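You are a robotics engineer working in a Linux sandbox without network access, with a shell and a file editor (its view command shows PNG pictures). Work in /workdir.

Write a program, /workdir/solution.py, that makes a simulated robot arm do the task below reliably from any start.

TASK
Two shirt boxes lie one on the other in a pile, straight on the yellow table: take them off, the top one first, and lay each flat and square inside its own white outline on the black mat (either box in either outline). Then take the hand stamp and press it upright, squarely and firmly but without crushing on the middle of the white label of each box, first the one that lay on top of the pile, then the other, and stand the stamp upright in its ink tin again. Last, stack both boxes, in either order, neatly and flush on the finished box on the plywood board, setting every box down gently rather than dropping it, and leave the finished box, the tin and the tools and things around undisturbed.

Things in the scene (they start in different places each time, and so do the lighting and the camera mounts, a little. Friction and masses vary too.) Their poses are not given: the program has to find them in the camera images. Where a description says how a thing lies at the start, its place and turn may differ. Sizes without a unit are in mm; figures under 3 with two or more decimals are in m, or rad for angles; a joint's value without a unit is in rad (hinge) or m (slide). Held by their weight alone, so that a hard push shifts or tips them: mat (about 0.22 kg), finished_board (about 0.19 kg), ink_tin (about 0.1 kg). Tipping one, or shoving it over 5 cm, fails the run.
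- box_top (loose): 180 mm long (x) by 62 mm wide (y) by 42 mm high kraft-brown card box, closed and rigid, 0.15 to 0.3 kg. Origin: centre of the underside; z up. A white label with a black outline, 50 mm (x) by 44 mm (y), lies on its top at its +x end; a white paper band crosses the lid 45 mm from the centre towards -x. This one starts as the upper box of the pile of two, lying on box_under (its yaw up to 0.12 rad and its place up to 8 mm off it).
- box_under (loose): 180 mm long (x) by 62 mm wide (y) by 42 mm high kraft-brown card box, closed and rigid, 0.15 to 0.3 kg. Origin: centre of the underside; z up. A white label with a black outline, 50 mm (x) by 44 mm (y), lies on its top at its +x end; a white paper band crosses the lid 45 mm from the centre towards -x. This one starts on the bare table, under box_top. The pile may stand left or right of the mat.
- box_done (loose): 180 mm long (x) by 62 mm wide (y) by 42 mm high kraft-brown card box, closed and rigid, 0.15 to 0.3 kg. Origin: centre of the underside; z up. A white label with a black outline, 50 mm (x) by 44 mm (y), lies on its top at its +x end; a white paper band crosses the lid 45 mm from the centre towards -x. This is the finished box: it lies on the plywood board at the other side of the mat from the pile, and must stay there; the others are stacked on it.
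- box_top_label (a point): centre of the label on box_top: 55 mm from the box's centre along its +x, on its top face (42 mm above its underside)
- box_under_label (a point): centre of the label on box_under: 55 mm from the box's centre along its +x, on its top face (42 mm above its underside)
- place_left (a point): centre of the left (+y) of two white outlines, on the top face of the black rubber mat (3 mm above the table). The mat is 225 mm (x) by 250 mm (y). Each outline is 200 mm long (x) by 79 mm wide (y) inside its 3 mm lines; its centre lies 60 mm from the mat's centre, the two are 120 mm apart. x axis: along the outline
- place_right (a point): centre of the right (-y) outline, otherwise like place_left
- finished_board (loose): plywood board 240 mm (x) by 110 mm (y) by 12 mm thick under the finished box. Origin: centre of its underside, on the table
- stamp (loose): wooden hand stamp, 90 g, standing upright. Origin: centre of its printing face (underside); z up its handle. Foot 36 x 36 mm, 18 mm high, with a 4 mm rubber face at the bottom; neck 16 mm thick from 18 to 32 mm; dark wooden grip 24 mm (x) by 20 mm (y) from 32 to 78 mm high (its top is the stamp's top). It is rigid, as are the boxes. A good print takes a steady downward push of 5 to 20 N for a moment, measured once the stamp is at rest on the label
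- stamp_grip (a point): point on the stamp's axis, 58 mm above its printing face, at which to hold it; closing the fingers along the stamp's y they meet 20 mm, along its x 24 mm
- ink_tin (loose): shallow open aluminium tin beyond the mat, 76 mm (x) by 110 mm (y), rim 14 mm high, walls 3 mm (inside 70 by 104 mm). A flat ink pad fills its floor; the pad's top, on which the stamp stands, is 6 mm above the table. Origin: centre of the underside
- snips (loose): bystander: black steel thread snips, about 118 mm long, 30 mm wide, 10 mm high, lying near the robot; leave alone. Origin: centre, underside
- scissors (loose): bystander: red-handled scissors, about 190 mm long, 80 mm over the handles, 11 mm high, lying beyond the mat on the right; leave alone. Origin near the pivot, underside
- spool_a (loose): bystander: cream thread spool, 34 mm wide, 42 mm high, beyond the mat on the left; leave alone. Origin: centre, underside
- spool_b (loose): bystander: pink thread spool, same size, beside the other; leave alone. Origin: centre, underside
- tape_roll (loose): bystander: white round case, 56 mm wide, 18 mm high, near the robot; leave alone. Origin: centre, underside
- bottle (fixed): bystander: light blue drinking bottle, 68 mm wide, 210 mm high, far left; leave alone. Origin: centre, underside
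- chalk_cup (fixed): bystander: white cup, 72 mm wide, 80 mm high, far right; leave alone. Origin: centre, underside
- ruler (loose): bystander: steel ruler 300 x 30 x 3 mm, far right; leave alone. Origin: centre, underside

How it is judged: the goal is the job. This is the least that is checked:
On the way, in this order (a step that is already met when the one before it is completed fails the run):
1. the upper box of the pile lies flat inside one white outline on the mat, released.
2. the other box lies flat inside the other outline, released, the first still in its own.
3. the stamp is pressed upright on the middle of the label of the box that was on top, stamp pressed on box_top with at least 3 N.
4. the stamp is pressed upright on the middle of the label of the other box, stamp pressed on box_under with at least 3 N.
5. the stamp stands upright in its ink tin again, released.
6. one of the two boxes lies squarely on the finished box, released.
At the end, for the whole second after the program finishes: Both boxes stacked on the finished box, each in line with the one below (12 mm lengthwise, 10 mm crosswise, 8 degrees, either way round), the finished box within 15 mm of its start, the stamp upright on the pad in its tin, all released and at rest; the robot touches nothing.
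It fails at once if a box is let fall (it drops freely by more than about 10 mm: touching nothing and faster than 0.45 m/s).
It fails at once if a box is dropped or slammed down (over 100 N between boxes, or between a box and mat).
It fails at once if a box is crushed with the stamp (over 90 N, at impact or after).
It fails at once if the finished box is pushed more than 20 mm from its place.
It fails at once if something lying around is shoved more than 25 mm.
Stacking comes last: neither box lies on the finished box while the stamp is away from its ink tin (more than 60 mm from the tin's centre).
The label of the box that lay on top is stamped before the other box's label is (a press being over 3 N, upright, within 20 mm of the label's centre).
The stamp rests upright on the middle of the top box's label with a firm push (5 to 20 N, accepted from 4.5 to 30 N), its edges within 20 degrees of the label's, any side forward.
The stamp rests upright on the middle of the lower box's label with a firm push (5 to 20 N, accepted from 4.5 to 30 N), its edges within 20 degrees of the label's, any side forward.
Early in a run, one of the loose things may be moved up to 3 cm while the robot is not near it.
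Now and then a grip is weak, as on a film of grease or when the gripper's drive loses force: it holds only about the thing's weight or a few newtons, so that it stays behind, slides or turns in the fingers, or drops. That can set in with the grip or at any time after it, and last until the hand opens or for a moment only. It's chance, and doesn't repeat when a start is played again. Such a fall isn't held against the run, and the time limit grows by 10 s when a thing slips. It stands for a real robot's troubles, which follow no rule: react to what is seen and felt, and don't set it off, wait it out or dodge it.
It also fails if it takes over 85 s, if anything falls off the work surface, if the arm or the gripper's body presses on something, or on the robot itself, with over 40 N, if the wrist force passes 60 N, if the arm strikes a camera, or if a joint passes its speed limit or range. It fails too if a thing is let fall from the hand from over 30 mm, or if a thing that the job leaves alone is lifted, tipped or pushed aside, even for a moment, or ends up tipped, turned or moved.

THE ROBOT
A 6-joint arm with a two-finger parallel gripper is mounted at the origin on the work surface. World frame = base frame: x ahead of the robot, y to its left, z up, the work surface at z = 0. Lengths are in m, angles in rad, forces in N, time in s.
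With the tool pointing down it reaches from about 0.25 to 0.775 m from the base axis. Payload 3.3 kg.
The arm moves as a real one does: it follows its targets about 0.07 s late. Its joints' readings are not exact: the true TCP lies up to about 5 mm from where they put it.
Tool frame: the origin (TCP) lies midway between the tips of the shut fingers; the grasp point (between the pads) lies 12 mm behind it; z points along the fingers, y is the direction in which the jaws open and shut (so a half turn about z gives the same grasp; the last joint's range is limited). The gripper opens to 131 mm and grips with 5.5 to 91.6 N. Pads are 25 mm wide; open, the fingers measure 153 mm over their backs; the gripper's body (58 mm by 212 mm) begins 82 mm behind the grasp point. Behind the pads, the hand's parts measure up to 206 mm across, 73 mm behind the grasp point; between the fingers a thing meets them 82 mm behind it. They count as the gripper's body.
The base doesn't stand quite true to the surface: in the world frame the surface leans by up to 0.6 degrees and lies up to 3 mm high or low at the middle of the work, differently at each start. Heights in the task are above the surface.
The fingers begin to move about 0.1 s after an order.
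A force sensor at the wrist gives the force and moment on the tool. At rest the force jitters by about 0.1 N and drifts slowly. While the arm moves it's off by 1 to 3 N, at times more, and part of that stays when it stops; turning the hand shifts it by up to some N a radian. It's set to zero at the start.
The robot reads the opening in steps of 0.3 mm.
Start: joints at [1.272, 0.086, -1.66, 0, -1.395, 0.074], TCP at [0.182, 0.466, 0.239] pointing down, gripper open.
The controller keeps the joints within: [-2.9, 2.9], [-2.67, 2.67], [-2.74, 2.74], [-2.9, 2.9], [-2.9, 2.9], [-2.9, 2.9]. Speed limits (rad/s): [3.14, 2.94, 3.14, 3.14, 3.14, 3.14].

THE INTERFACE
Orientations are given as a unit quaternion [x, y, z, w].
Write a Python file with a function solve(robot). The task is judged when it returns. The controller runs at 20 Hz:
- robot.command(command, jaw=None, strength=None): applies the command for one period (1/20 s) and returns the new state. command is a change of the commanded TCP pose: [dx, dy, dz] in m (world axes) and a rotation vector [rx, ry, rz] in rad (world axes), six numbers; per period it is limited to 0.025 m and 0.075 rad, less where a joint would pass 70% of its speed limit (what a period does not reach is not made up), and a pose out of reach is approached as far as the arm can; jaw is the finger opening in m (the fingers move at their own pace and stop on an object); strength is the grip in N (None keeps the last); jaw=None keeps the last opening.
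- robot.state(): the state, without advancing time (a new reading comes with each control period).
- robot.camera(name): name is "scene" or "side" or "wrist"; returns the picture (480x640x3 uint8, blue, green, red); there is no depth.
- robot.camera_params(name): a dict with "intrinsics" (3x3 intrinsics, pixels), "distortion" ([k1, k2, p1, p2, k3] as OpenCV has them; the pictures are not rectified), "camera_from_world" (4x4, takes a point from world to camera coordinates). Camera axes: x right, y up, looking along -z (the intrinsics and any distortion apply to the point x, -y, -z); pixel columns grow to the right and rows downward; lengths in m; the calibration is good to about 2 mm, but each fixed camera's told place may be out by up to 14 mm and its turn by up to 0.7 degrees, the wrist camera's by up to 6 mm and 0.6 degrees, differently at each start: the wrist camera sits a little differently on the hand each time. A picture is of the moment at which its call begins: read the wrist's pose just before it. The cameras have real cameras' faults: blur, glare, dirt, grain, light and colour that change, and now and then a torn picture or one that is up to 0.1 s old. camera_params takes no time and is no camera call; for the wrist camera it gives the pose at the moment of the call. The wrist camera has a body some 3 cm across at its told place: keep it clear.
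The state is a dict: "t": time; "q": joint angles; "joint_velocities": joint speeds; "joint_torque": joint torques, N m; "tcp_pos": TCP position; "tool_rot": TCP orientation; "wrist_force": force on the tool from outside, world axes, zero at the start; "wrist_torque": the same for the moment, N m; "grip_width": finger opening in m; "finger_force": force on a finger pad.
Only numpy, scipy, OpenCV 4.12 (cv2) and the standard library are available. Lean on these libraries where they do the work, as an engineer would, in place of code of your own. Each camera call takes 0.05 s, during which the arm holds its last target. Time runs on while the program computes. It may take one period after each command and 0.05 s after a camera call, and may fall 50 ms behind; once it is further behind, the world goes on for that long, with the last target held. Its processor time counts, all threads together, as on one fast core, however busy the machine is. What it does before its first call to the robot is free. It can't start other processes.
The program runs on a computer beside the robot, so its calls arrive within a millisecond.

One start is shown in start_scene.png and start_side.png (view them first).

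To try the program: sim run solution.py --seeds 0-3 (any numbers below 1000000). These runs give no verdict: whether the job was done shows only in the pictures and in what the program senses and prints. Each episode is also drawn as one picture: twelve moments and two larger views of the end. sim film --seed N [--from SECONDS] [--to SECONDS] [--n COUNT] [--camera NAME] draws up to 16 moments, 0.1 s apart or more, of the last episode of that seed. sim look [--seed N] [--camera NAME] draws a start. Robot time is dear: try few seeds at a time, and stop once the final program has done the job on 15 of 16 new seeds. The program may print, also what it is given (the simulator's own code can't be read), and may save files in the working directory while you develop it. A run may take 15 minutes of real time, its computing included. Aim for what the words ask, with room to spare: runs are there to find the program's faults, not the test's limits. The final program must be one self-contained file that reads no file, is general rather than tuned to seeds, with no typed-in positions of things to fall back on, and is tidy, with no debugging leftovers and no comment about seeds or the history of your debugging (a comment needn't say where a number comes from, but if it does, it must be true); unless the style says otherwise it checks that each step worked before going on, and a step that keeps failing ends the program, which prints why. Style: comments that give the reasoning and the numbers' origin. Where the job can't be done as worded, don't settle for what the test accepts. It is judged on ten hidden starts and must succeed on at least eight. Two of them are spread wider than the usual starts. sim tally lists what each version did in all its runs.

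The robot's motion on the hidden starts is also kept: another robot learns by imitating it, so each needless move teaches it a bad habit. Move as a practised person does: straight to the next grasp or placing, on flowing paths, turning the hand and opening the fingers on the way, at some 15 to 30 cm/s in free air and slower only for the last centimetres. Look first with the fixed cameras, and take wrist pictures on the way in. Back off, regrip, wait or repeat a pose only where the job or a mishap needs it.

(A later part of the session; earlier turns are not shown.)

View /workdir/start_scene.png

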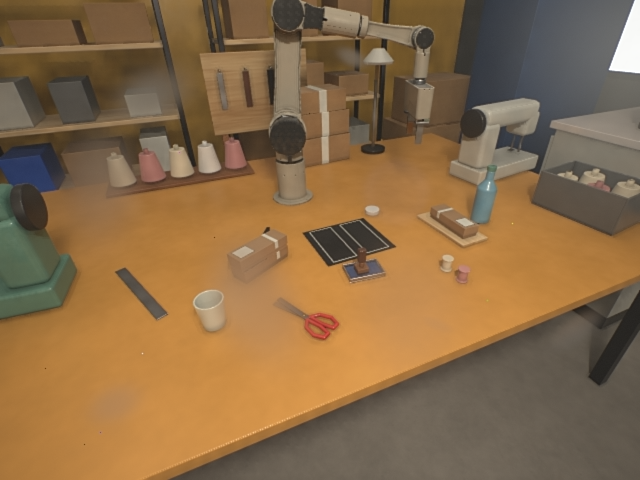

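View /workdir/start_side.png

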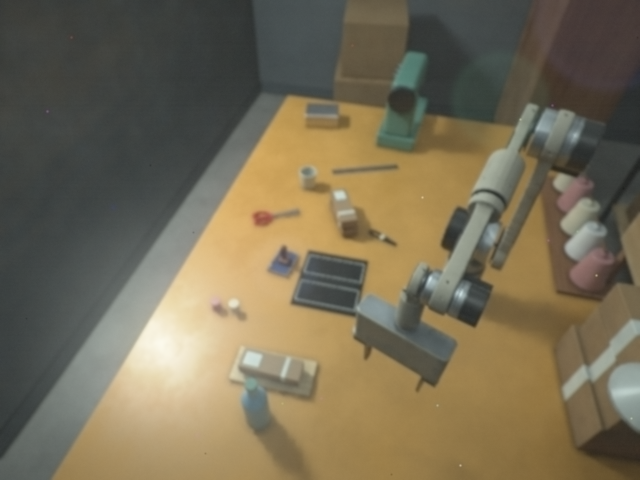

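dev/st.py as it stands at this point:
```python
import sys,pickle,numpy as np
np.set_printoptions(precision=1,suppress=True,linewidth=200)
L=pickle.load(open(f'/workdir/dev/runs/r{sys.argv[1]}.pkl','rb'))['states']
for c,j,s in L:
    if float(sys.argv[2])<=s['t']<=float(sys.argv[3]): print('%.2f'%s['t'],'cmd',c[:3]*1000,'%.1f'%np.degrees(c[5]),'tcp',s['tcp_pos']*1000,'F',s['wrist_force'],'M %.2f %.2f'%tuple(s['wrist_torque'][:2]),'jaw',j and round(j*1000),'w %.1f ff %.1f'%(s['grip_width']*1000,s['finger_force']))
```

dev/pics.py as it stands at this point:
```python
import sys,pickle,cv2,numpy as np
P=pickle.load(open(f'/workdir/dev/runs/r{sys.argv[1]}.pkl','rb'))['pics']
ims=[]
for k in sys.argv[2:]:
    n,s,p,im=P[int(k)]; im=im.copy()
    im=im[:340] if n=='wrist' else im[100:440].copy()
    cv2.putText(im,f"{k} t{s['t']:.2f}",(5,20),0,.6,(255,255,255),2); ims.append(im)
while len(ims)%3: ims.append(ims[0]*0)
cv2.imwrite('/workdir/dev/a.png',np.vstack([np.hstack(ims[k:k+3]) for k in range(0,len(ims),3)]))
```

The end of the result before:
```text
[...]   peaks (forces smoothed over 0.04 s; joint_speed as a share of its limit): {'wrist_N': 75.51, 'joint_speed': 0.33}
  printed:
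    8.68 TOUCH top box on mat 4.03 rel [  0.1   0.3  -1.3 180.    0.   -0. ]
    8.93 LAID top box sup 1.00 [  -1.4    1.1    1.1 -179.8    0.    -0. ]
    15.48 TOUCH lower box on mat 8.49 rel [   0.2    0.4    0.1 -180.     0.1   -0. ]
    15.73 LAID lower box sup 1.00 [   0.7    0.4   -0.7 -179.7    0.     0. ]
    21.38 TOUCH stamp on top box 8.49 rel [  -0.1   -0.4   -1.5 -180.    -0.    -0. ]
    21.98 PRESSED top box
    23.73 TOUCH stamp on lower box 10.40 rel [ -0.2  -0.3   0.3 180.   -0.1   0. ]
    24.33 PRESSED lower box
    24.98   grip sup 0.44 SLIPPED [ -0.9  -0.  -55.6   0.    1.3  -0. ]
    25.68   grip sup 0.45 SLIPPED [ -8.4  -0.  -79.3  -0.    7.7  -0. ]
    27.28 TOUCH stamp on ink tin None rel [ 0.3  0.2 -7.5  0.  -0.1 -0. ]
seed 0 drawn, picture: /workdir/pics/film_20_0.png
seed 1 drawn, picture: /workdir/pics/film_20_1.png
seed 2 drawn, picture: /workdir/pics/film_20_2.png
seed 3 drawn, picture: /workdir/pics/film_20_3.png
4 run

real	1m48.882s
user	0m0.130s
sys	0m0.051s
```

```bash
cd /workdir; sed -n '/^17.17 LAID/,$p' dev/runs/r0.txt; echo; sed -n '/PRESSED lower/,$p' dev/runs/r3.txt; echo;  sed -n '/on ink tin/,$p' dev/runs/r2.txt; echo; python3 dev/st.py 1 11.8 14
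```

View /workdir/pics/film_20_3.png

```text
17.17 LAID lower box sup 1.00 [ 0.7 -0.1  0.2  0.  -0.   0. ]
17.82 PIC 18 wrist
17.82   sight ink tin False score 0.64 sup 0.71 [634.7  67.2   5.1   1.4   0.    0. ] -> [633.7  66.5   4.4   1.4] hand [477.5 -29.6  74.4  -4.1] v [200.6 142.2 123.2]
17.82   sight stamp False score 0.54 sup 0.69 [631.6  74.4  10.4   4.2   0.    0. ] -> [630.7  73.6   9.7   4.2] hand [477.5 -29.6  74.4  -4.1] v [200.6 142.2 123.2]
18.02 PIC 19 wrist
18.02   sight ink tin True score 0.84 sup 0.97 [634.5  67.7   2.6   1.9   0.    0. ] -> [633.6  66.6   3.1   1.6] hand [519.    2.6  88.   -2.8] v [220.5 181.9  69.6]
18.02   sight stamp True score 0.48 sup 0.90 [632.4  73.9   9.1   3.9   0.    0. ] -> [631.1  73.3   9.1   4. ] hand [519.    2.6  88.   -2.8] v [220.5 181.9  69.6]
18.57 PIC 20 wrist
18.57   sight ink tin True score 0.79 sup 1.00 [633.8  66.7   2.2   2.2   0.    0. ] -> [633.6  66.5   2.8   1.8] hand [630.   69.2 103.    3.5] v [ 43.8  37.4 -99.6]
18.57   sight stamp True score 0.51 sup 0.84 [632.6  73.6   8.8   5.5   0.    0. ] -> [632.1  73.4   9.2   4.5] hand [630.   69.2 103.    3.5] v [ 43.8  37.4 -99.6]
19.32 PIC 21 wrist
19.32 CLOSED stamp 19.81 sup 0.84 [  0.8   0.  -45.6   0.   -0.1   0. ] expected [  0.8   0.  -45.6  -0.   -0.1   0. ]
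20.32 PIC 22 wrist
20.32   grip sup 0.75  [  0.8   0.  -45.6   0.   -0.1   0. ]
20.32   sight top box True score 0.51 sup 0.90 [459.1  76.5   5.6  -3.6   0.    0. ] -> [460.2  76.5   5.6  -3.6] hand [519.6  73.5 116.2  -3.1] v [-128.7    0.5    7.8]
21.52 TOUCH stamp on top box 5.89 rel [ 0.2  0.3  0.2  0.  -0.1 -0. ]
22.32 PRESSED top box
22.47 PIC 23 wrist
22.47   grip sup 0.28 SLIPPED [ 24.5   0.  -30.5   0.  -27.4  -0. ]
22.47   sight lower box None score 0.52 sup 0.25 [457.9 -51.5  12.   10.2   0.    0. ] -> [453.8 -45.2   4.6  -4.1] hand [514.6  73.5  93.4  -3.5] v [0.1 0.1 0. ]
22.67 PIC 24 wrist
22.67   grip sup 0.44 SLIPPED [ 24.5   0.  -30.5   0.  -27.4  -0. ]
22.67   sight lower box True score 0.51 sup 0.92 [453.9 -44.7   5.9  -4.2   0.    0. ] -> [453.8 -45.2   4.7  -4.1] hand [510.8  70.6  95.8  -3.3] v [-57.  -48.1  42. ]
23.22 PIC 25 wrist
23.22   grip sup 0.31 SLIPPED [ 24.5   0.  -30.5   0.  -27.4  -0. ]
23.22 TOUCH stamp on lower box 34.68 rel [ 2.2  9.7 10.6 -0.2 -1.5  0.3]
25.67 PRESSED lower box
25.82 PIC 26 wrist
25.82   grip sup 0.34 SLIPPED [ 24.5   0.  -30.5   0.  -27.4  -0. ]
25.82   sight ink tin True score 0.73 sup 0.96 [633.9  67.4   4.5   1.2   0.    0. ] -> [633.6  66.6   3.1   1.6] hand [501.6 -44.2  93.8  -4.1] v [-0.1 -0.  -0. ]
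26.67 PIC 27 wrist
26.67   grip sup 0.22 SLIPPED [ 24.5   0.  -30.5   0.  -27.4  -0. ]
26.67   sight ink tin True score 0.76 sup 0.92 [632.7  67.4   2.8   1.9   0.    0. ] -> [633.1  66.8   3.1   1.8] hand [626.   60.6  80.2   1.3] v [  81.2   71.9 -117.8]
26.87 TOUCH stamp on ink tin 30.35 rel [ 0.8 -3.1  7.  -0.3 -0.1 -0.1]
27.12 PIC 28 wrist
27.97 PIC 29 wrist
27.97   sight top box True score 0.64 sup 0.61 [471.8  76.1   9.8  -3.6   0.    0. ] -> [471.7  75.7   7.1  -3.2] hand [551.1  72.5 103.2  -0.8] v [-296.3   28.4  -19. ]
28.37 PIC 30 wrist
28.37   sight top box True score 0.29 sup 0.88 [459.5  76.9   6.   -3.5   0.    0. ] -> [460.   76.6   5.8  -3.6] hand [477.9  77.2  83.   -2.9] v [-28.6   8.5 -98.7]
29.92 PIC 31 wrist
29.92 CLOSED top box 61.98 sup 0.96 [-6.5  0.5 -9.5 -0.1 -1.2  0. ] expected [-6.6 -0.1 -9.6 -0.2 -1.2  0.1]
30.87 PIC 32 wrist
30.87   grip sup 0.95  [-6.5  0.5 -9.5 -0.1 -1.2  0. ]
30.87   sight finished box None score 0.75 sup 0.42 [602.1 314.6  21.1 -16.4   0.    0. ] -> [590. 346.  12. -18.] hand [518.7 175.7  76.1  -8.7] v [126.4 255.4  13.2]
31.07 PIC 33 wrist
31.07   grip sup 0.92  [-6.5  0.5 -9.5 -0.1 -1.2  0. ]
31.07   sight finished box None score 0.74 sup 0.54 [603.2 316.3  18.1 -16.2   0.    0. ] -> [590. 346.  12. -18.] hand [542.  222.   79.  -11.1] v [114.1 236.3  19.4]
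31.27 PIC 34 wrist
31.27   grip sup 0.85  [-6.5  0.5 -9.5 -0.1 -1.2  0. ]
31.27   sight finished box False score 0.65 sup 0.70 [605.7 325.9  20.3 -16.5   0.    0. ] -> [605.3 325.2  20.3 -16.5] hand [558.7 254.7  80.6 -12.9] v [ 63.1 141.1  12. ]
31.47 PIC 35 wrist
31.47   grip sup 0.83  [-6.5  0.5 -9.5 -0.1 -1.2  0. ]
31.47   sight finished box True score 0.56 sup 0.79 [605.9 326.7  18.5 -16.6   0.    0. ] -> [605.6 326.   19.3 -16.5] hand [567.  272.4  81.2 -14.1] v [ 3.3 64.   6.5]
31.82 PIC 36 wrist
31.82   grip sup 0.83  [-6.5  0.5 -9.5 -0.1 -1.2  0. ]
31.82   sight finished box None score 0.56 sup 0.00 [605.6 326.   19.3 -16.5  -0.    0. ] -> [605.6 326.   19.3 -16.5] hand [599.3 308.2  90.3 -15.6] v [121.1  84.7   9.9]
32.02 PIC 37 wrist
32.02   grip sup 0.91  [-6.5  0.5 -9.5 -0.1 -1.2  0. ]
32.77 TOUCH top box on finished box 3.08 rel [ 6.9  2.  -1.5  0.2  1.1 -0.1]
33.02 PIC 38 wrist
33.02 MISHAP in lay the top box does not lie true

24.33 PRESSED lower box
24.98 PIC 30 wrist
24.98   grip sup 0.44 SLIPPED [ -0.9  -0.  -55.6   0.    1.3  -0. ]
24.98   sight ink tin True score 0.78 sup 1.00 [622.4 -23.2   1.    6.1   0.    0. ] -> [622.3 -23.8  -0.3   6.4] hand [451.9 -55.9 108.2   2.2] v [279.8  56.2 -12.7]
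25.68 PIC 31 wrist
25.68   grip sup 0.45 SLIPPED [ -8.4  -0.  -79.3  -0.    7.7  -0. ]
25.68   sight ink tin True score 0.85 sup 1.00 [621.7 -23.9  -0.1   6.4   0.    0. ] -> [622.1 -23.8  -0.1   6.4] hand [616.4 -25.  108.5   6.3] v [121.   25.9 -89.7]
27.28 TOUCH stamp on ink tin None rel [ 0.3  0.2 -7.5  0.  -0.1 -0. ]
27.53 PIC 32 wrist
28.43 PIC 33 wrist
28.43   sight top box False score 0.26 sup 1.00 [ 439.3   51.3   11.7 -179.3    0.     0. ] -> [ 437.4   66.     4.  -179.5] hand [489.   41.6  96.2   1.7] v [-256.5  129.5   -5.6]
28.63 PIC 34 wrist
28.63   sight top box True score 0.18 sup 0.64 [ 436.3   73.9    3.  -179.4    0.     0. ] -> [ 440.    68.1    3.6 -179.4] hand [448.7  61.   95.7   0.7] v [-171.2   80.5   -4.4]
28.83 PIC 35 wrist
28.83   sight top box True score 0.17 sup 0.64 [ 436.3   74.9    2.2 -179.6    0.     0. ] -> [ 436.5   74.4    2.6 -179.5] hand [439.3  65.8  94.6   0.5] v [-2.9  4.9 -5.8]

26.01 TOUCH stamp on ink tin 6.32 rel [ 0.3 -0.  -0.2  0.  -0.1 -0. ]
26.26 PIC 28 wrist
27.21 PIC 29 wrist
27.21   sight top box True score 0.50 sup 0.90 [512.7 -60.1   1.5  -3.4   0.    0. ] -> [514.3 -60.1   2.6  -3.4] hand [578.2 -56.7  99.9  -3.2] v [-281.    -1.5  -27.7]
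27.51 PIC 30 wrist
27.51   sight top box None score 0.42 sup 0.55 [514.2 -50.2   1.   -3.6   0.    0. ] -> [514.3 -60.1   2.6  -3.4] hand [517.1 -57.1  89.4  -3.1] v [-88.7  -0.5 -65. ]
28.46 PIC 31 wrist
28.46 CLOSED top box 61.98 sup 0.78 [ -0.3   0.5 -12.4  -0.    0.1  -0. ] expected [ -0.5  -0.4 -13.6   0.    0.1  -0. ]
29.66 PIC 32 wrist
29.66   grip sup 0.84  [ -0.3   0.5 -12.4  -0.    0.1  -0. ]
29.66   sight finished box False score 0.54 sup 0.96 [381.  236.9  11.7   0.8   0.    0. ] -> [381.5 235.6  11.6   0.8] hand [451.4 102.4  82.7  -1.8] v [-95.5 259.3  13.9]
29.86 PIC 33 wrist
29.86   grip sup 0.93  [ -0.3   0.5 -12.4  -0.    0.1  -0. ]
29.86   sight finished box None score 0.48 sup 0.34 [384.9 236.2  10.5   0.3   0.    0. ] -> [381.5 235.6  11.6   0.8] hand [436.1 141.3  84.7  -1.2] v [-72.8 181.1   6.6]
30.06 PIC 34 wrist
30.06   grip sup 0.90  [ -0.3   0.5 -12.4  -0.    0.1  -0. ]
30.06   sight finished box None score 0.48 sup 0.55 [385.2 238.3  11.6   0.7   0.   -0. ] -> [381.5 235.6  11.6   0.8] hand [422.5 168.4  85.1  -0.9] v [-82.3 145.   -1.2]
30.56 PIC 35 wrist
30.56   grip sup 0.93  [ -0.3   0.5 -12.4  -0.    0.1  -0. ]
30.76 PIC 36 wrist
30.76   grip sup 0.94  [ -0.3   0.5 -12.4  -0.    0.1  -0. ]
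30.96 PIC 37 wrist
30.96   grip sup 0.94  [ -0.3   0.5 -12.4  -0.    0.1  -0. ]
31.16 PIC 38 wrist
31.16   grip sup 0.93  [ -0.3   0.5 -12.4  -0.    0.1  -0. ]
31.36 PIC 39 wrist
31.36   grip sup 0.94  [ -0.3   0.5 -12.4  -0.    0.1  -0. ]
31.36 MISHAP in touch_down the finished box is not where it was last seen
31.36 MISHAP in lay the finished box is not where it was last seen

11.84 cmd [-0.  -0.   7.9] 0.0 tcp [ 355.  -301.6   66.7] F [-6.   6.5  0.4] M 0.06 0.08 jaw 92 w 92.0 ff 0.0
11.89 cmd [-0. -0.  5.] 0.0 tcp [ 356.2 -302.4   76.1] F [-5.8  7.2  2.1] M 0.04 0.03 jaw 92 w 92.0 ff 0.0
11.94 cmd [-0.  -0.   1.2] 0.0 tcp [ 357.7 -303.5   84. ] F [-4.8  5.9  2.5] M 0.03 0.02 jaw 92 w 92.0 ff 0.0
11.99 cmd [-0.  -0.1 -2.6] 0.0 tcp [ 359.  -304.5   88.2] F [-4.7  5.6  2.8] M 0.02 0.02 jaw 92 w 92.0 ff 0.0
12.04 cmd [-0.  -0.  -5.6] 0.0 tcp [ 359.2 -304.6   88.4] F [-6.   7.   0.7] M 0.12 0.12 jaw 92 w 92.0 ff 0.0
12.09 cmd [-0.  -0.  -7.2] 0.0 tcp [ 360.1 -305.2   86. ] F [-4.8  6.5  2. ] M 0.04 0.05 jaw 92 w 92.0 ff 0.0
12.14 cmd [-0.  -0.  -7.6] 0.0 tcp [ 361.3 -306.1   79.9] F [-4.3  6.5  1.3] M -0.00 -0.04 jaw 92 w 92.0 ff 0.0
12.19 cmd [-0.  -0.  -7.5] 0.0 tcp [ 361.  -305.9   71.6] F [-5.7  6.7  1.1] M 0.02 0.01 jaw 92 w 92.0 ff 0.0
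12.24 cmd [ 0.   0.  -7.5] 0.0 tcp [ 360.  -305.2   62.7] F [-5.5  6.7  0.4] M 0.04 0.04 jaw 92 w 92.0 ff 0.0
12.29 cmd [ 0.   0.  -7.5] 0.0 tcp [ 359.4 -304.7   54.3] F [-5.1  6.3 -0. ] M 0.04 0.05 jaw 92 w 92.0 ff 0.0
12.34 cmd [ 0.   0.  -7.3] 0.0 tcp [ 359.2 -304.6   46.4] F [-4.7  5.9 -0.4] M 0.03 0.04 jaw 92 w 92.0 ff 0.0
12.39 cmd [ 0.   0.  -6.7] 0.0 tcp [ 359.1 -304.6   39. ] F [-4.8  5.9 -0.1] M 0.04 0.03 jaw 92 w 92.0 ff 0.0
12.44 cmd [ 0.   0.  -5.5] 0.0 tcp [ 359.1 -304.5   32.1] F [-5.   5.9 -0.2] M 0.03 0.03 jaw 92 w 92.0 ff 0.0
12.49 cmd [ 0.   0.  -3.9] 0.0 tcp [ 359.  -304.4   25.9] F [-5.7  6.3 -0.1] M 0.03 0.02 jaw 92 w 92.0 ff 0.0
12.54 cmd [ 0.   0.  -2.3] 0.0 tcp [ 358.6 -304.2   21.1] F [-5.6  6.3 -0.5] M 0.02 0.04 jaw 92 w 92.0 ff 0.0
12.59 cmd [ 0.  0. -1.] 0.0 tcp [ 358.3 -304.    17.8] F [-5.   6.9 -0.8] M 0.04 0.04 jaw 92 w 92.0 ff 0.0
12.64 cmd [ 0.   0.  -0.3] 0.0 tcp [ 358.2 -303.9   16.3] F [-5.4  6.5 -0.5] M 0.03 0.04 jaw 0.0 w 92.0 ff 0.0
12.69 cmd [ 0.  0. -0.] 0.0 tcp [ 358.4 -304.    16.1] F [-5.5  6.5  0.6] M 0.04 0.03 jaw 0.0 w 92.0 ff 0.0
12.74 cmd [0. 0. 0.] 0.0 tcp [ 358.5 -304.1   16.1] F [-5.3  6.2  0.5] M 0.03 0.02 jaw 0.0 w 86.9 ff 0.0
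12.79 cmd [0. 0. 0.] 0.0 tcp [ 358.6 -304.1   16. ] F [-5.4  6.4  0.4] M 0.03 0.03 jaw 0.0 w 77.5 ff 0.0
12.84 cmd [0. 0. 0.] 0.0 tcp [ 358.6 -304.2   16.1] F [-5.3  6.5  0.2] M 0.03 0.03 jaw 0.0 w 66.5 ff 0.0
12.89 cmd [0. 0. 0.] 0.0 tcp [ 358.6 -304.2   16.1] F [-4.9  6.8  0.4] M 0.15 0.02 jaw 0.0 w 62.0 ff 18.0
12.94 cmd [0. 0. 0.] 0.0 tcp [ 358.6 -304.2   16.1] F [-5.   6.8 -0.2] M 0.13 0.02 jaw 0.0 w 62.0 ff 18.0
12.99 cmd [0. 0. 0.] 0.0 tcp [ 358.6 -304.3   16.1] F [-5.1  6.6 -0.8] M 0.11 0.04 jaw 0.0 w 62.0 ff 18.0
13.09 cmd [0.  0.  0.3] 0.0 tcp [ 358.5 -304.3   16.1] F [-4.9  6.7  0.1] M 0.10 0.00 jaw 0.0 w 62.0 ff 17.7
13.14 cmd [0.  0.  1.2] 0.0 tcp [ 358.5 -304.3   16.1] F [-4.9  6.7  0.3] M 0.12 0.01 jaw 0.0 w 62.0 ff 17.7
13.19 cmd [0.  0.  2.9] 0.0 tcp [ 358.5 -304.4   16.3] F [-6.1  6.9 -2.1] M 0.09 0.19 jaw 0.0 w 62.0 ff 17.7
13.24 cmd [0. 0. 5.] 0.0 tcp [ 358.5 -304.3   17.6] F [-3.6  5.9 -2.6] M -0.05 -0.11 jaw 0.0 w 62.0 ff 17.7
13.29 cmd [0.  0.  7.1] 0.0 tcp [ 356.8 -303.1   20.9] F [-4.8  6.8 -3.2] M 0.02 0.02 jaw 0.0 w 62.0 ff 17.7
13.34 cmd [0.  0.  8.8] 0.0 tcp [ 355.1 -301.9   26.7] F [-5.3  6.4 -3.6] M 0.09 0.10 jaw 0.0 w 62.0 ff 17.7
13.39 cmd [0.1 0.2 9.5] 0.1 tcp [ 354.9 -301.8   35.2] F [-6.3  7.3 -3.1] M 0.08 0.11 jaw 0.0 w 62.0 ff 17.7
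13.44 cmd [0.4 0.8 9. ] 0.3 tcp [ 355.5 -302.1   45.1] F [-9.3  6.1  0.6] M 0.10 0.34 jaw 0.0 w 57.7 ff 0.0
13.49 cmd [1.1 2.  7.5] 0.8 tcp [ 356.8 -302.3   55.3] F [-6.6  5.1  0.8] M -0.02 0.05 jaw 0.0 w 34.2 ff 0.0
```

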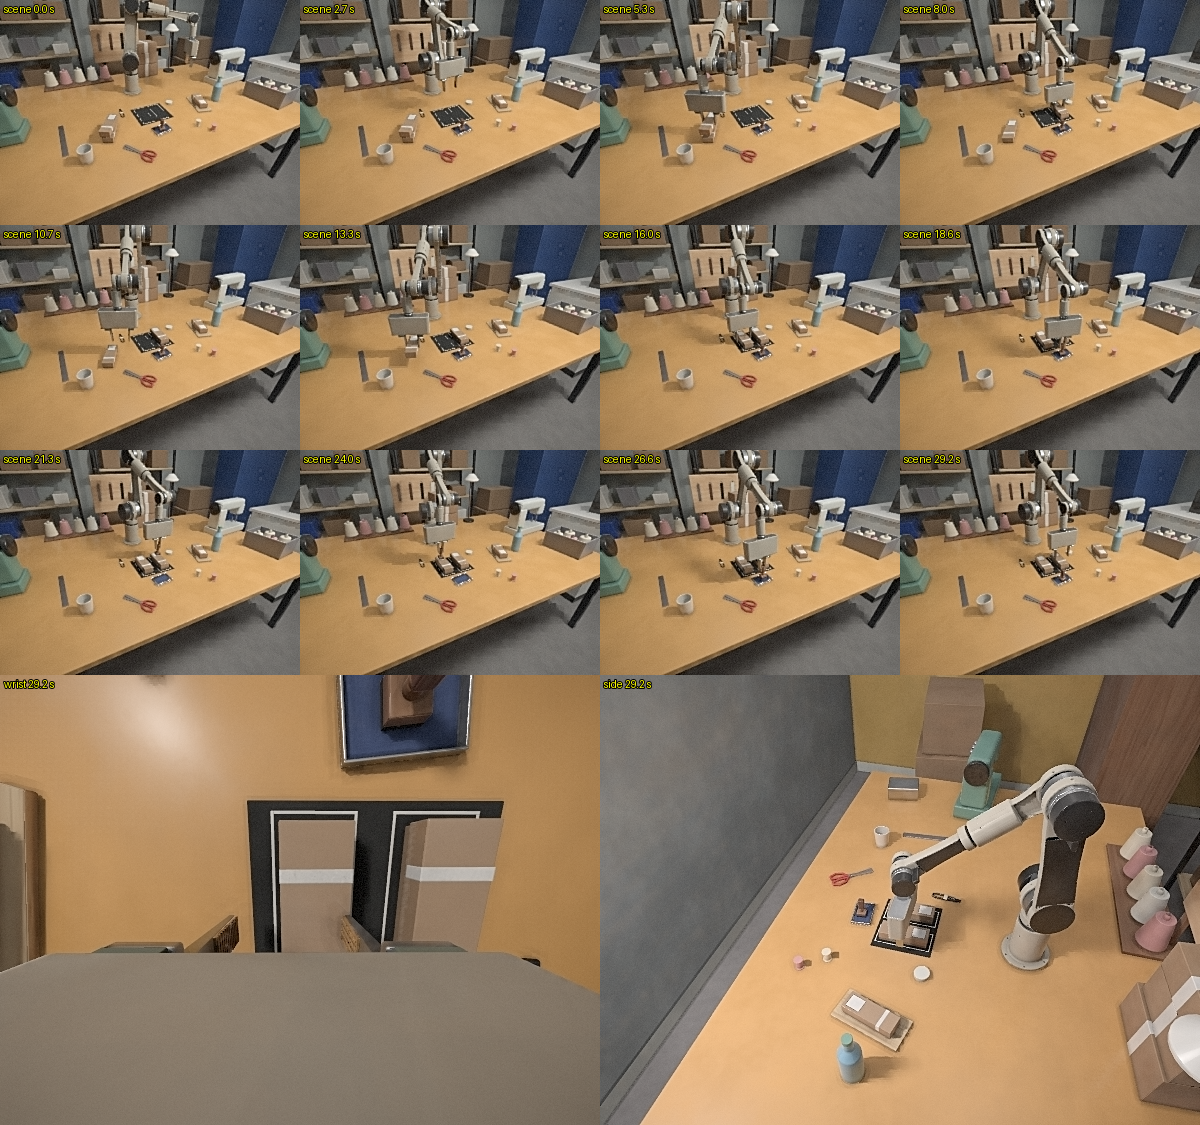

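```bash
cd /workdir; python3 dev/pics.py 0 23 25 32 33 34 35; cp dev/a.png dev/b.png; python3 dev/pics.py 2 32 33 34; cp dev/a.png dev/c.png; python3 dev/pics.py 3 30 31 34; python3 -c "
import cv2,numpy as np
cv2.imwrite('dev/a.png',np.vstack([cv2.imread('dev/%s.png'%k) for k in 'bca']))"; python3 dev/st.py 0 21.3 22.6;  python3 dev/st.py 3 20.5 22.2
```

View /workdir/dev/a.png

```text
21.32 cmd [ 0.   0.  -0.3] 0.0 tcp [514.6  73.5  94.6] F [ 4.8 -4.9 -0.9] M -0.17 -0.17 jaw 0.0 w 19.8 ff 17.9
21.37 cmd [ 0.   0.  -0.2] 0.0 tcp [514.5  73.5  94.2] F [ 4.8 -5.  -0.6] M -0.17 -0.16 jaw 0.0 w 19.8 ff 17.9
21.42 cmd [ 0.   0.  -0.3] 0.0 tcp [514.5  73.5  93.9] F [ 4.9 -4.9 -0.6] M -0.17 -0.16 jaw 0.0 w 19.8 ff 17.9
21.47 cmd [ 0.   0.  -0.3] 0.0 tcp [514.4  73.5  93.6] F [ 4.9 -5.1 -0.8] M -0.17 -0.16 jaw 0.0 w 19.8 ff 17.9
21.52 cmd [ 0.   0.  -0.2] 0.0 tcp [514.5  73.5  93.5] F [ 4.5 -6.2  5.3] M -0.40 -0.05 jaw 0.0 w 19.8 ff 17.9
21.57 cmd [0. 0. 0.] 0.0 tcp [514.5  73.5  93.5] F [ 4.3 -6.3  5.9] M -0.44 0.01 jaw 0.0 w 19.8 ff 17.9
21.62 cmd [ 0.   0.  -0.1] 0.0 tcp [514.5  73.4  93.5] F [ 4.  -6.4  6. ] M -0.46 0.07 jaw 0.0 w 19.8 ff 17.9
21.67 cmd [ 0.   0.  -0.1] 0.0 tcp [514.6  73.5  93.5] F [ 3.8 -6.5  6.2] M -0.48 0.13 jaw 0.0 w 19.8 ff 17.9
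21.72 cmd [ 0.   0.  -0.1] 0.0 tcp [514.6  73.5  93.4] F [ 3.6 -6.7  6.4] M -0.50 0.19 jaw 0.0 w 19.8 ff 17.9
21.77 cmd [ 0.   0.  -0.1] 0.0 tcp [514.6  73.5  93.4] F [ 3.4 -6.7  6.5] M -0.54 0.25 jaw 0.0 w 19.8 ff 17.9
21.82 cmd [0. 0. 0.] 0.0 tcp [514.6  73.5  93.4] F [ 3.2 -6.8  6.6] M -0.56 0.30 jaw 0.0 w 19.8 ff 17.9
21.87 cmd [0. 0. 0.] 0.0 tcp [514.6  73.5  93.5] F [ 3.2 -6.8  6.7] M -0.55 0.29 jaw 0.0 w 19.8 ff 17.9
21.92 cmd [0. 0. 0.] 0.0 tcp [514.6  73.5  93.4] F [ 3.1 -6.8  6.7] M -0.54 0.30 jaw 0.0 w 19.8 ff 17.9
21.97 cmd [0. 0. 0.] 0.0 tcp [514.6  73.5  93.4] F [ 3.2 -6.8  6.7] M -0.55 0.29 jaw 0.0 w 19.8 ff 17.9
22.02 cmd [0. 0. 0.] 0.0 tcp [514.6  73.5  93.4] F [ 3.2 -6.8  6.6] M -0.55 0.30 jaw 0.0 w 19.8 ff 17.9
22.07 cmd [0. 0. 0.] 0.0 tcp [514.6  73.5  93.5] F [ 3.2 -6.8  6.7] M -0.55 0.29 jaw 0.0 w 19.8 ff 17.9
22.12 cmd [0. 0. 0.] 0.0 tcp [514.6  73.5  93.4] F [ 3.2 -6.9  6.6] M -0.54 0.28 jaw 0.0 w 19.8 ff 17.9
22.17 cmd [0. 0. 0.] 0.0 tcp [514.6  73.5  93.5] F [ 3.1 -6.8  6.6] M -0.55 0.30 jaw 0.0 w 19.8 ff 17.9
22.22 cmd [0. 0. 0.] 0.0 tcp [514.6  73.5  93.4] F [ 3.2 -6.9  6.6] M -0.55 0.30 jaw 0.0 w 19.8 ff 17.9
22.27 cmd [0. 0. 0.] 0.0 tcp [514.6  73.5  93.4] F [ 3.1 -6.8  6.7] M -0.55 0.29 jaw 0.0 w 19.8 ff 17.9
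22.32 cmd [0. 0. 0.] 0.0 tcp [514.6  73.5  93.5] F [ 3.1 -6.8  6.7] M -0.56 0.29 jaw 0.0 w 19.8 ff 17.9
22.37 cmd [0.  0.  0.1] 0.0 tcp [514.6  73.5  93.4] F [ 3.2 -6.7  6.7] M -0.55 0.29 jaw 0.0 w 19.8 ff 17.9
22.42 cmd [-0.  -0.1  1.4] -0.0 tcp [514.6  73.5  93.4] F [ 3.1 -6.8  6.7] M -0.55 0.29 jaw 0.0 w 19.8 ff 17.9
22.52 cmd [-0.1 -1.3  4.1] -0.0 tcp [514.6  73.5  93.4] F [ 3.3 -6.7  6.6] M -0.54 0.28 jaw 0.0 w 19.8 ff 17.9
22.57 cmd [-0.3 -3.   3.8] -0.0 tcp [513.7  73.   93.7] F [ 4.9 -4.  -2. ] M -0.08 -0.19 jaw 0.0 w 19.8 ff 17.9
20.53 cmd [ 0.   0.  -0.2] 0.0 tcp [382.2  65.7  94.3] F [ 0.4 -1.3 -0.9] M -0.02 -0.02 jaw 0.0 w 19.8 ff 18.0
20.58 cmd [ 0.   0.  -0.3] 0.0 tcp [382.3  65.8  94.1] F [ 0.4 -1.3 -1. ] M -0.01 -0.01 jaw 0.0 w 19.8 ff 18.0
20.63 cmd [ 0.   0.  -0.3] 0.0 tcp [382.3  65.7  93.9] F [ 0.3 -1.3 -1.2] M -0.01 0.00 jaw 0.0 w 19.8 ff 18.0
20.68 cmd [ 0.   0.  -0.3] 0.0 tcp [382.2  65.7  93.7] F [ 0.2 -1.5 -1.1] M -0.01 0.00 jaw 0.0 w 19.8 ff 18.0
20.73 cmd [ 0.   0.  -0.3] 0.0 tcp [382.2  65.7  93.6] F [ 0.  -1.4 -1. ] M -0.01 0.00 jaw 0.0 w 19.8 ff 18.0
20.78 cmd [ 0.   0.  -0.2] 0.0 tcp [382.2  65.7  93.3] F [ 0.1 -1.5 -1.1] M -0.02 0.00 jaw 0.0 w 19.8 ff 18.0
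20.83 cmd [ 0.   0.  -0.3] 0.0 tcp [382.2  65.7  93. ] F [ 0.3 -1.4 -1. ] M -0.02 0.00 jaw 0.0 w 19.8 ff 18.0
20.88 cmd [ 0.   0.  -0.3] 0.0 tcp [382.2  65.7  92.7] F [ 0.3 -1.2 -1. ] M -0.01 0.00 jaw 0.0 w 19.8 ff 18.0
20.93 cmd [ 0.   0.  -0.3] 0.0 tcp [382.1  65.7  92.3] F [ 0.5 -1.3 -0.9] M -0.01 0.00 jaw 0.0 w 19.8 ff 18.0
20.98 cmd [ 0.   0.  -0.2] 0.0 tcp [382.1  65.7  92. ] F [ 0.4 -1.3 -1.1] M -0.01 -0.00 jaw 0.0 w 19.8 ff 18.0
21.03 cmd [ 0.   0.  -0.3] 0.0 tcp [382.1  65.7  91.7] F [ 0.4 -1.2 -1.1] M -0.01 -0.00 jaw 0.0 w 19.8 ff 18.0
21.08 cmd [ 0.   0.  -0.3] 0.0 tcp [382.1  65.7  91.5] F [ 0.2 -1.3 -1. ] M -0.03 0.00 jaw 0.0 w 19.8 ff 18.0
21.13 cmd [ 0.   0.  -0.3] 0.0 tcp [382.1  65.7  91.2] F [ 0.4 -1.2 -1. ] M -0.01 -0.00 jaw 0.0 w 19.8 ff 18.0
21.18 cmd [ 0.   0.  -0.3] 0.0 tcp [382.1  65.7  90.9] F [ 0.4 -1.2 -1. ] M -0.02 0.00 jaw 0.0 w 19.8 ff 18.0
21.23 cmd [ 0.   0.  -0.2] 0.0 tcp [382.   65.7  90.7] F [ 0.4 -1.2 -1. ] M -0.02 -0.01 jaw 0.0 w 19.8 ff 18.0
21.28 cmd [ 0.   0.  -0.3] 0.0 tcp [382.   65.8  90.4] F [ 0.2 -1.3 -1. ] M -0.01 0.00 jaw 0.0 w 19.8 ff 18.0
21.33 cmd [ 0.   0.  -0.3] 0.0 tcp [382.   65.9  90.2] F [ 0.2 -1.3 -1.1] M -0.02 -0.00 jaw 0.0 w 19.8 ff 18.0
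21.38 cmd [ 0.   0.  -0.2] 0.0 tcp [382.   65.9  90. ] F [-1.4 -1.5  7.5] M -0.01 0.33 jaw 0.0 w 19.8 ff 18.0
21.43 cmd [0. 0. 0.] 0.0 tcp [382.   65.9  90. ] F [-1.6 -1.5  9.3] M 0.01 0.40 jaw 0.0 w 19.8 ff 18.0
21.48 cmd [0. 0. 0.] 0.0 tcp [382.   65.9  90. ] F [-1.6 -1.6  9.3] M 0.01 0.39 jaw 0.0 w 19.8 ff 18.0
21.53 cmd [0. 0. 0.] 0.0 tcp [382.   65.9  90. ] F [-1.6 -1.6  9.3] M -0.00 0.39 jaw 0.0 w 19.8 ff 18.0
21.58 cmd [0. 0. 0.] 0.0 tcp [382.   65.9  90. ] F [-1.5 -1.5  9.4] M 0.01 0.39 jaw 0.0 w 19.8 ff 18.0
21.63 cmd [0. 0. 0.] 0.0 tcp [382.   65.9  90. ] F [-1.7 -1.5  9.4] M 0.00 0.39 jaw 0.0 w 19.8 ff 18.0
21.68 cmd [0. 0. 0.] 0.0 tcp [382.   65.9  90. ] F [-1.6 -1.5  9.3] M 0.00 0.38 jaw 0.0 w 19.8 ff 18.0
21.73 cmd [0. 0. 0.] 0.0 tcp [382.   65.9  90. ] F [-1.6 -1.6  9.4] M 0.00 0.38 jaw 0.0 w 19.8 ff 18.0
21.78 cmd [0. 0. 0.] 0.0 tcp [382.   65.9  90. ] F [-1.6 -1.5  9.4] M 0.01 0.39 jaw 0.0 w 19.8 ff 18.0
21.83 cmd [0. 0. 0.] 0.0 tcp [382.   65.9  90. ] F [-1.7 -1.6  9.4] M 0.01 0.38 jaw 0.0 w 19.8 ff 18.0
21.88 cmd [0. 0. 0.] 0.0 tcp [382.   65.9  90. ] F [-1.5 -1.5  9.4] M 0.01 0.39 jaw 0.0 w 19.8 ff 18.0
21.93 cmd [0. 0. 0.] 0.0 tcp [382.   65.9  90. ] F [-1.6 -1.6  9.5] M -0.01 0.39 jaw 0.0 w 19.8 ff 18.0
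21.98 cmd [0. 0. 0.] 0.0 tcp [382.   65.9  90. ] F [-1.6 -1.6  9.4] M 0.00 0.38 jaw 0.0 w 19.8 ff 18.0
22.03 cmd [0.  0.  0.1] 0.0 tcp [382.   65.9  90. ] F [-1.6 -1.5  9.4] M 0.02 0.39 jaw 0.0 w 19.8 ff 18.0
22.08 cmd [ 0.  -0.   1.4] 0.0 tcp [382.   65.9  90. ] F [-1.7 -1.6  9.3] M 0.00 0.38 jaw 0.0 w 19.8 ff 18.0
22.18 cmd [ 0.  -1.   4.4] 0.0 tcp [382.   65.9  90. ] F [-0.8 -1.4  8.2] M 0.02 0.27 jaw 0.0 w 19.8 ff 18.0
```

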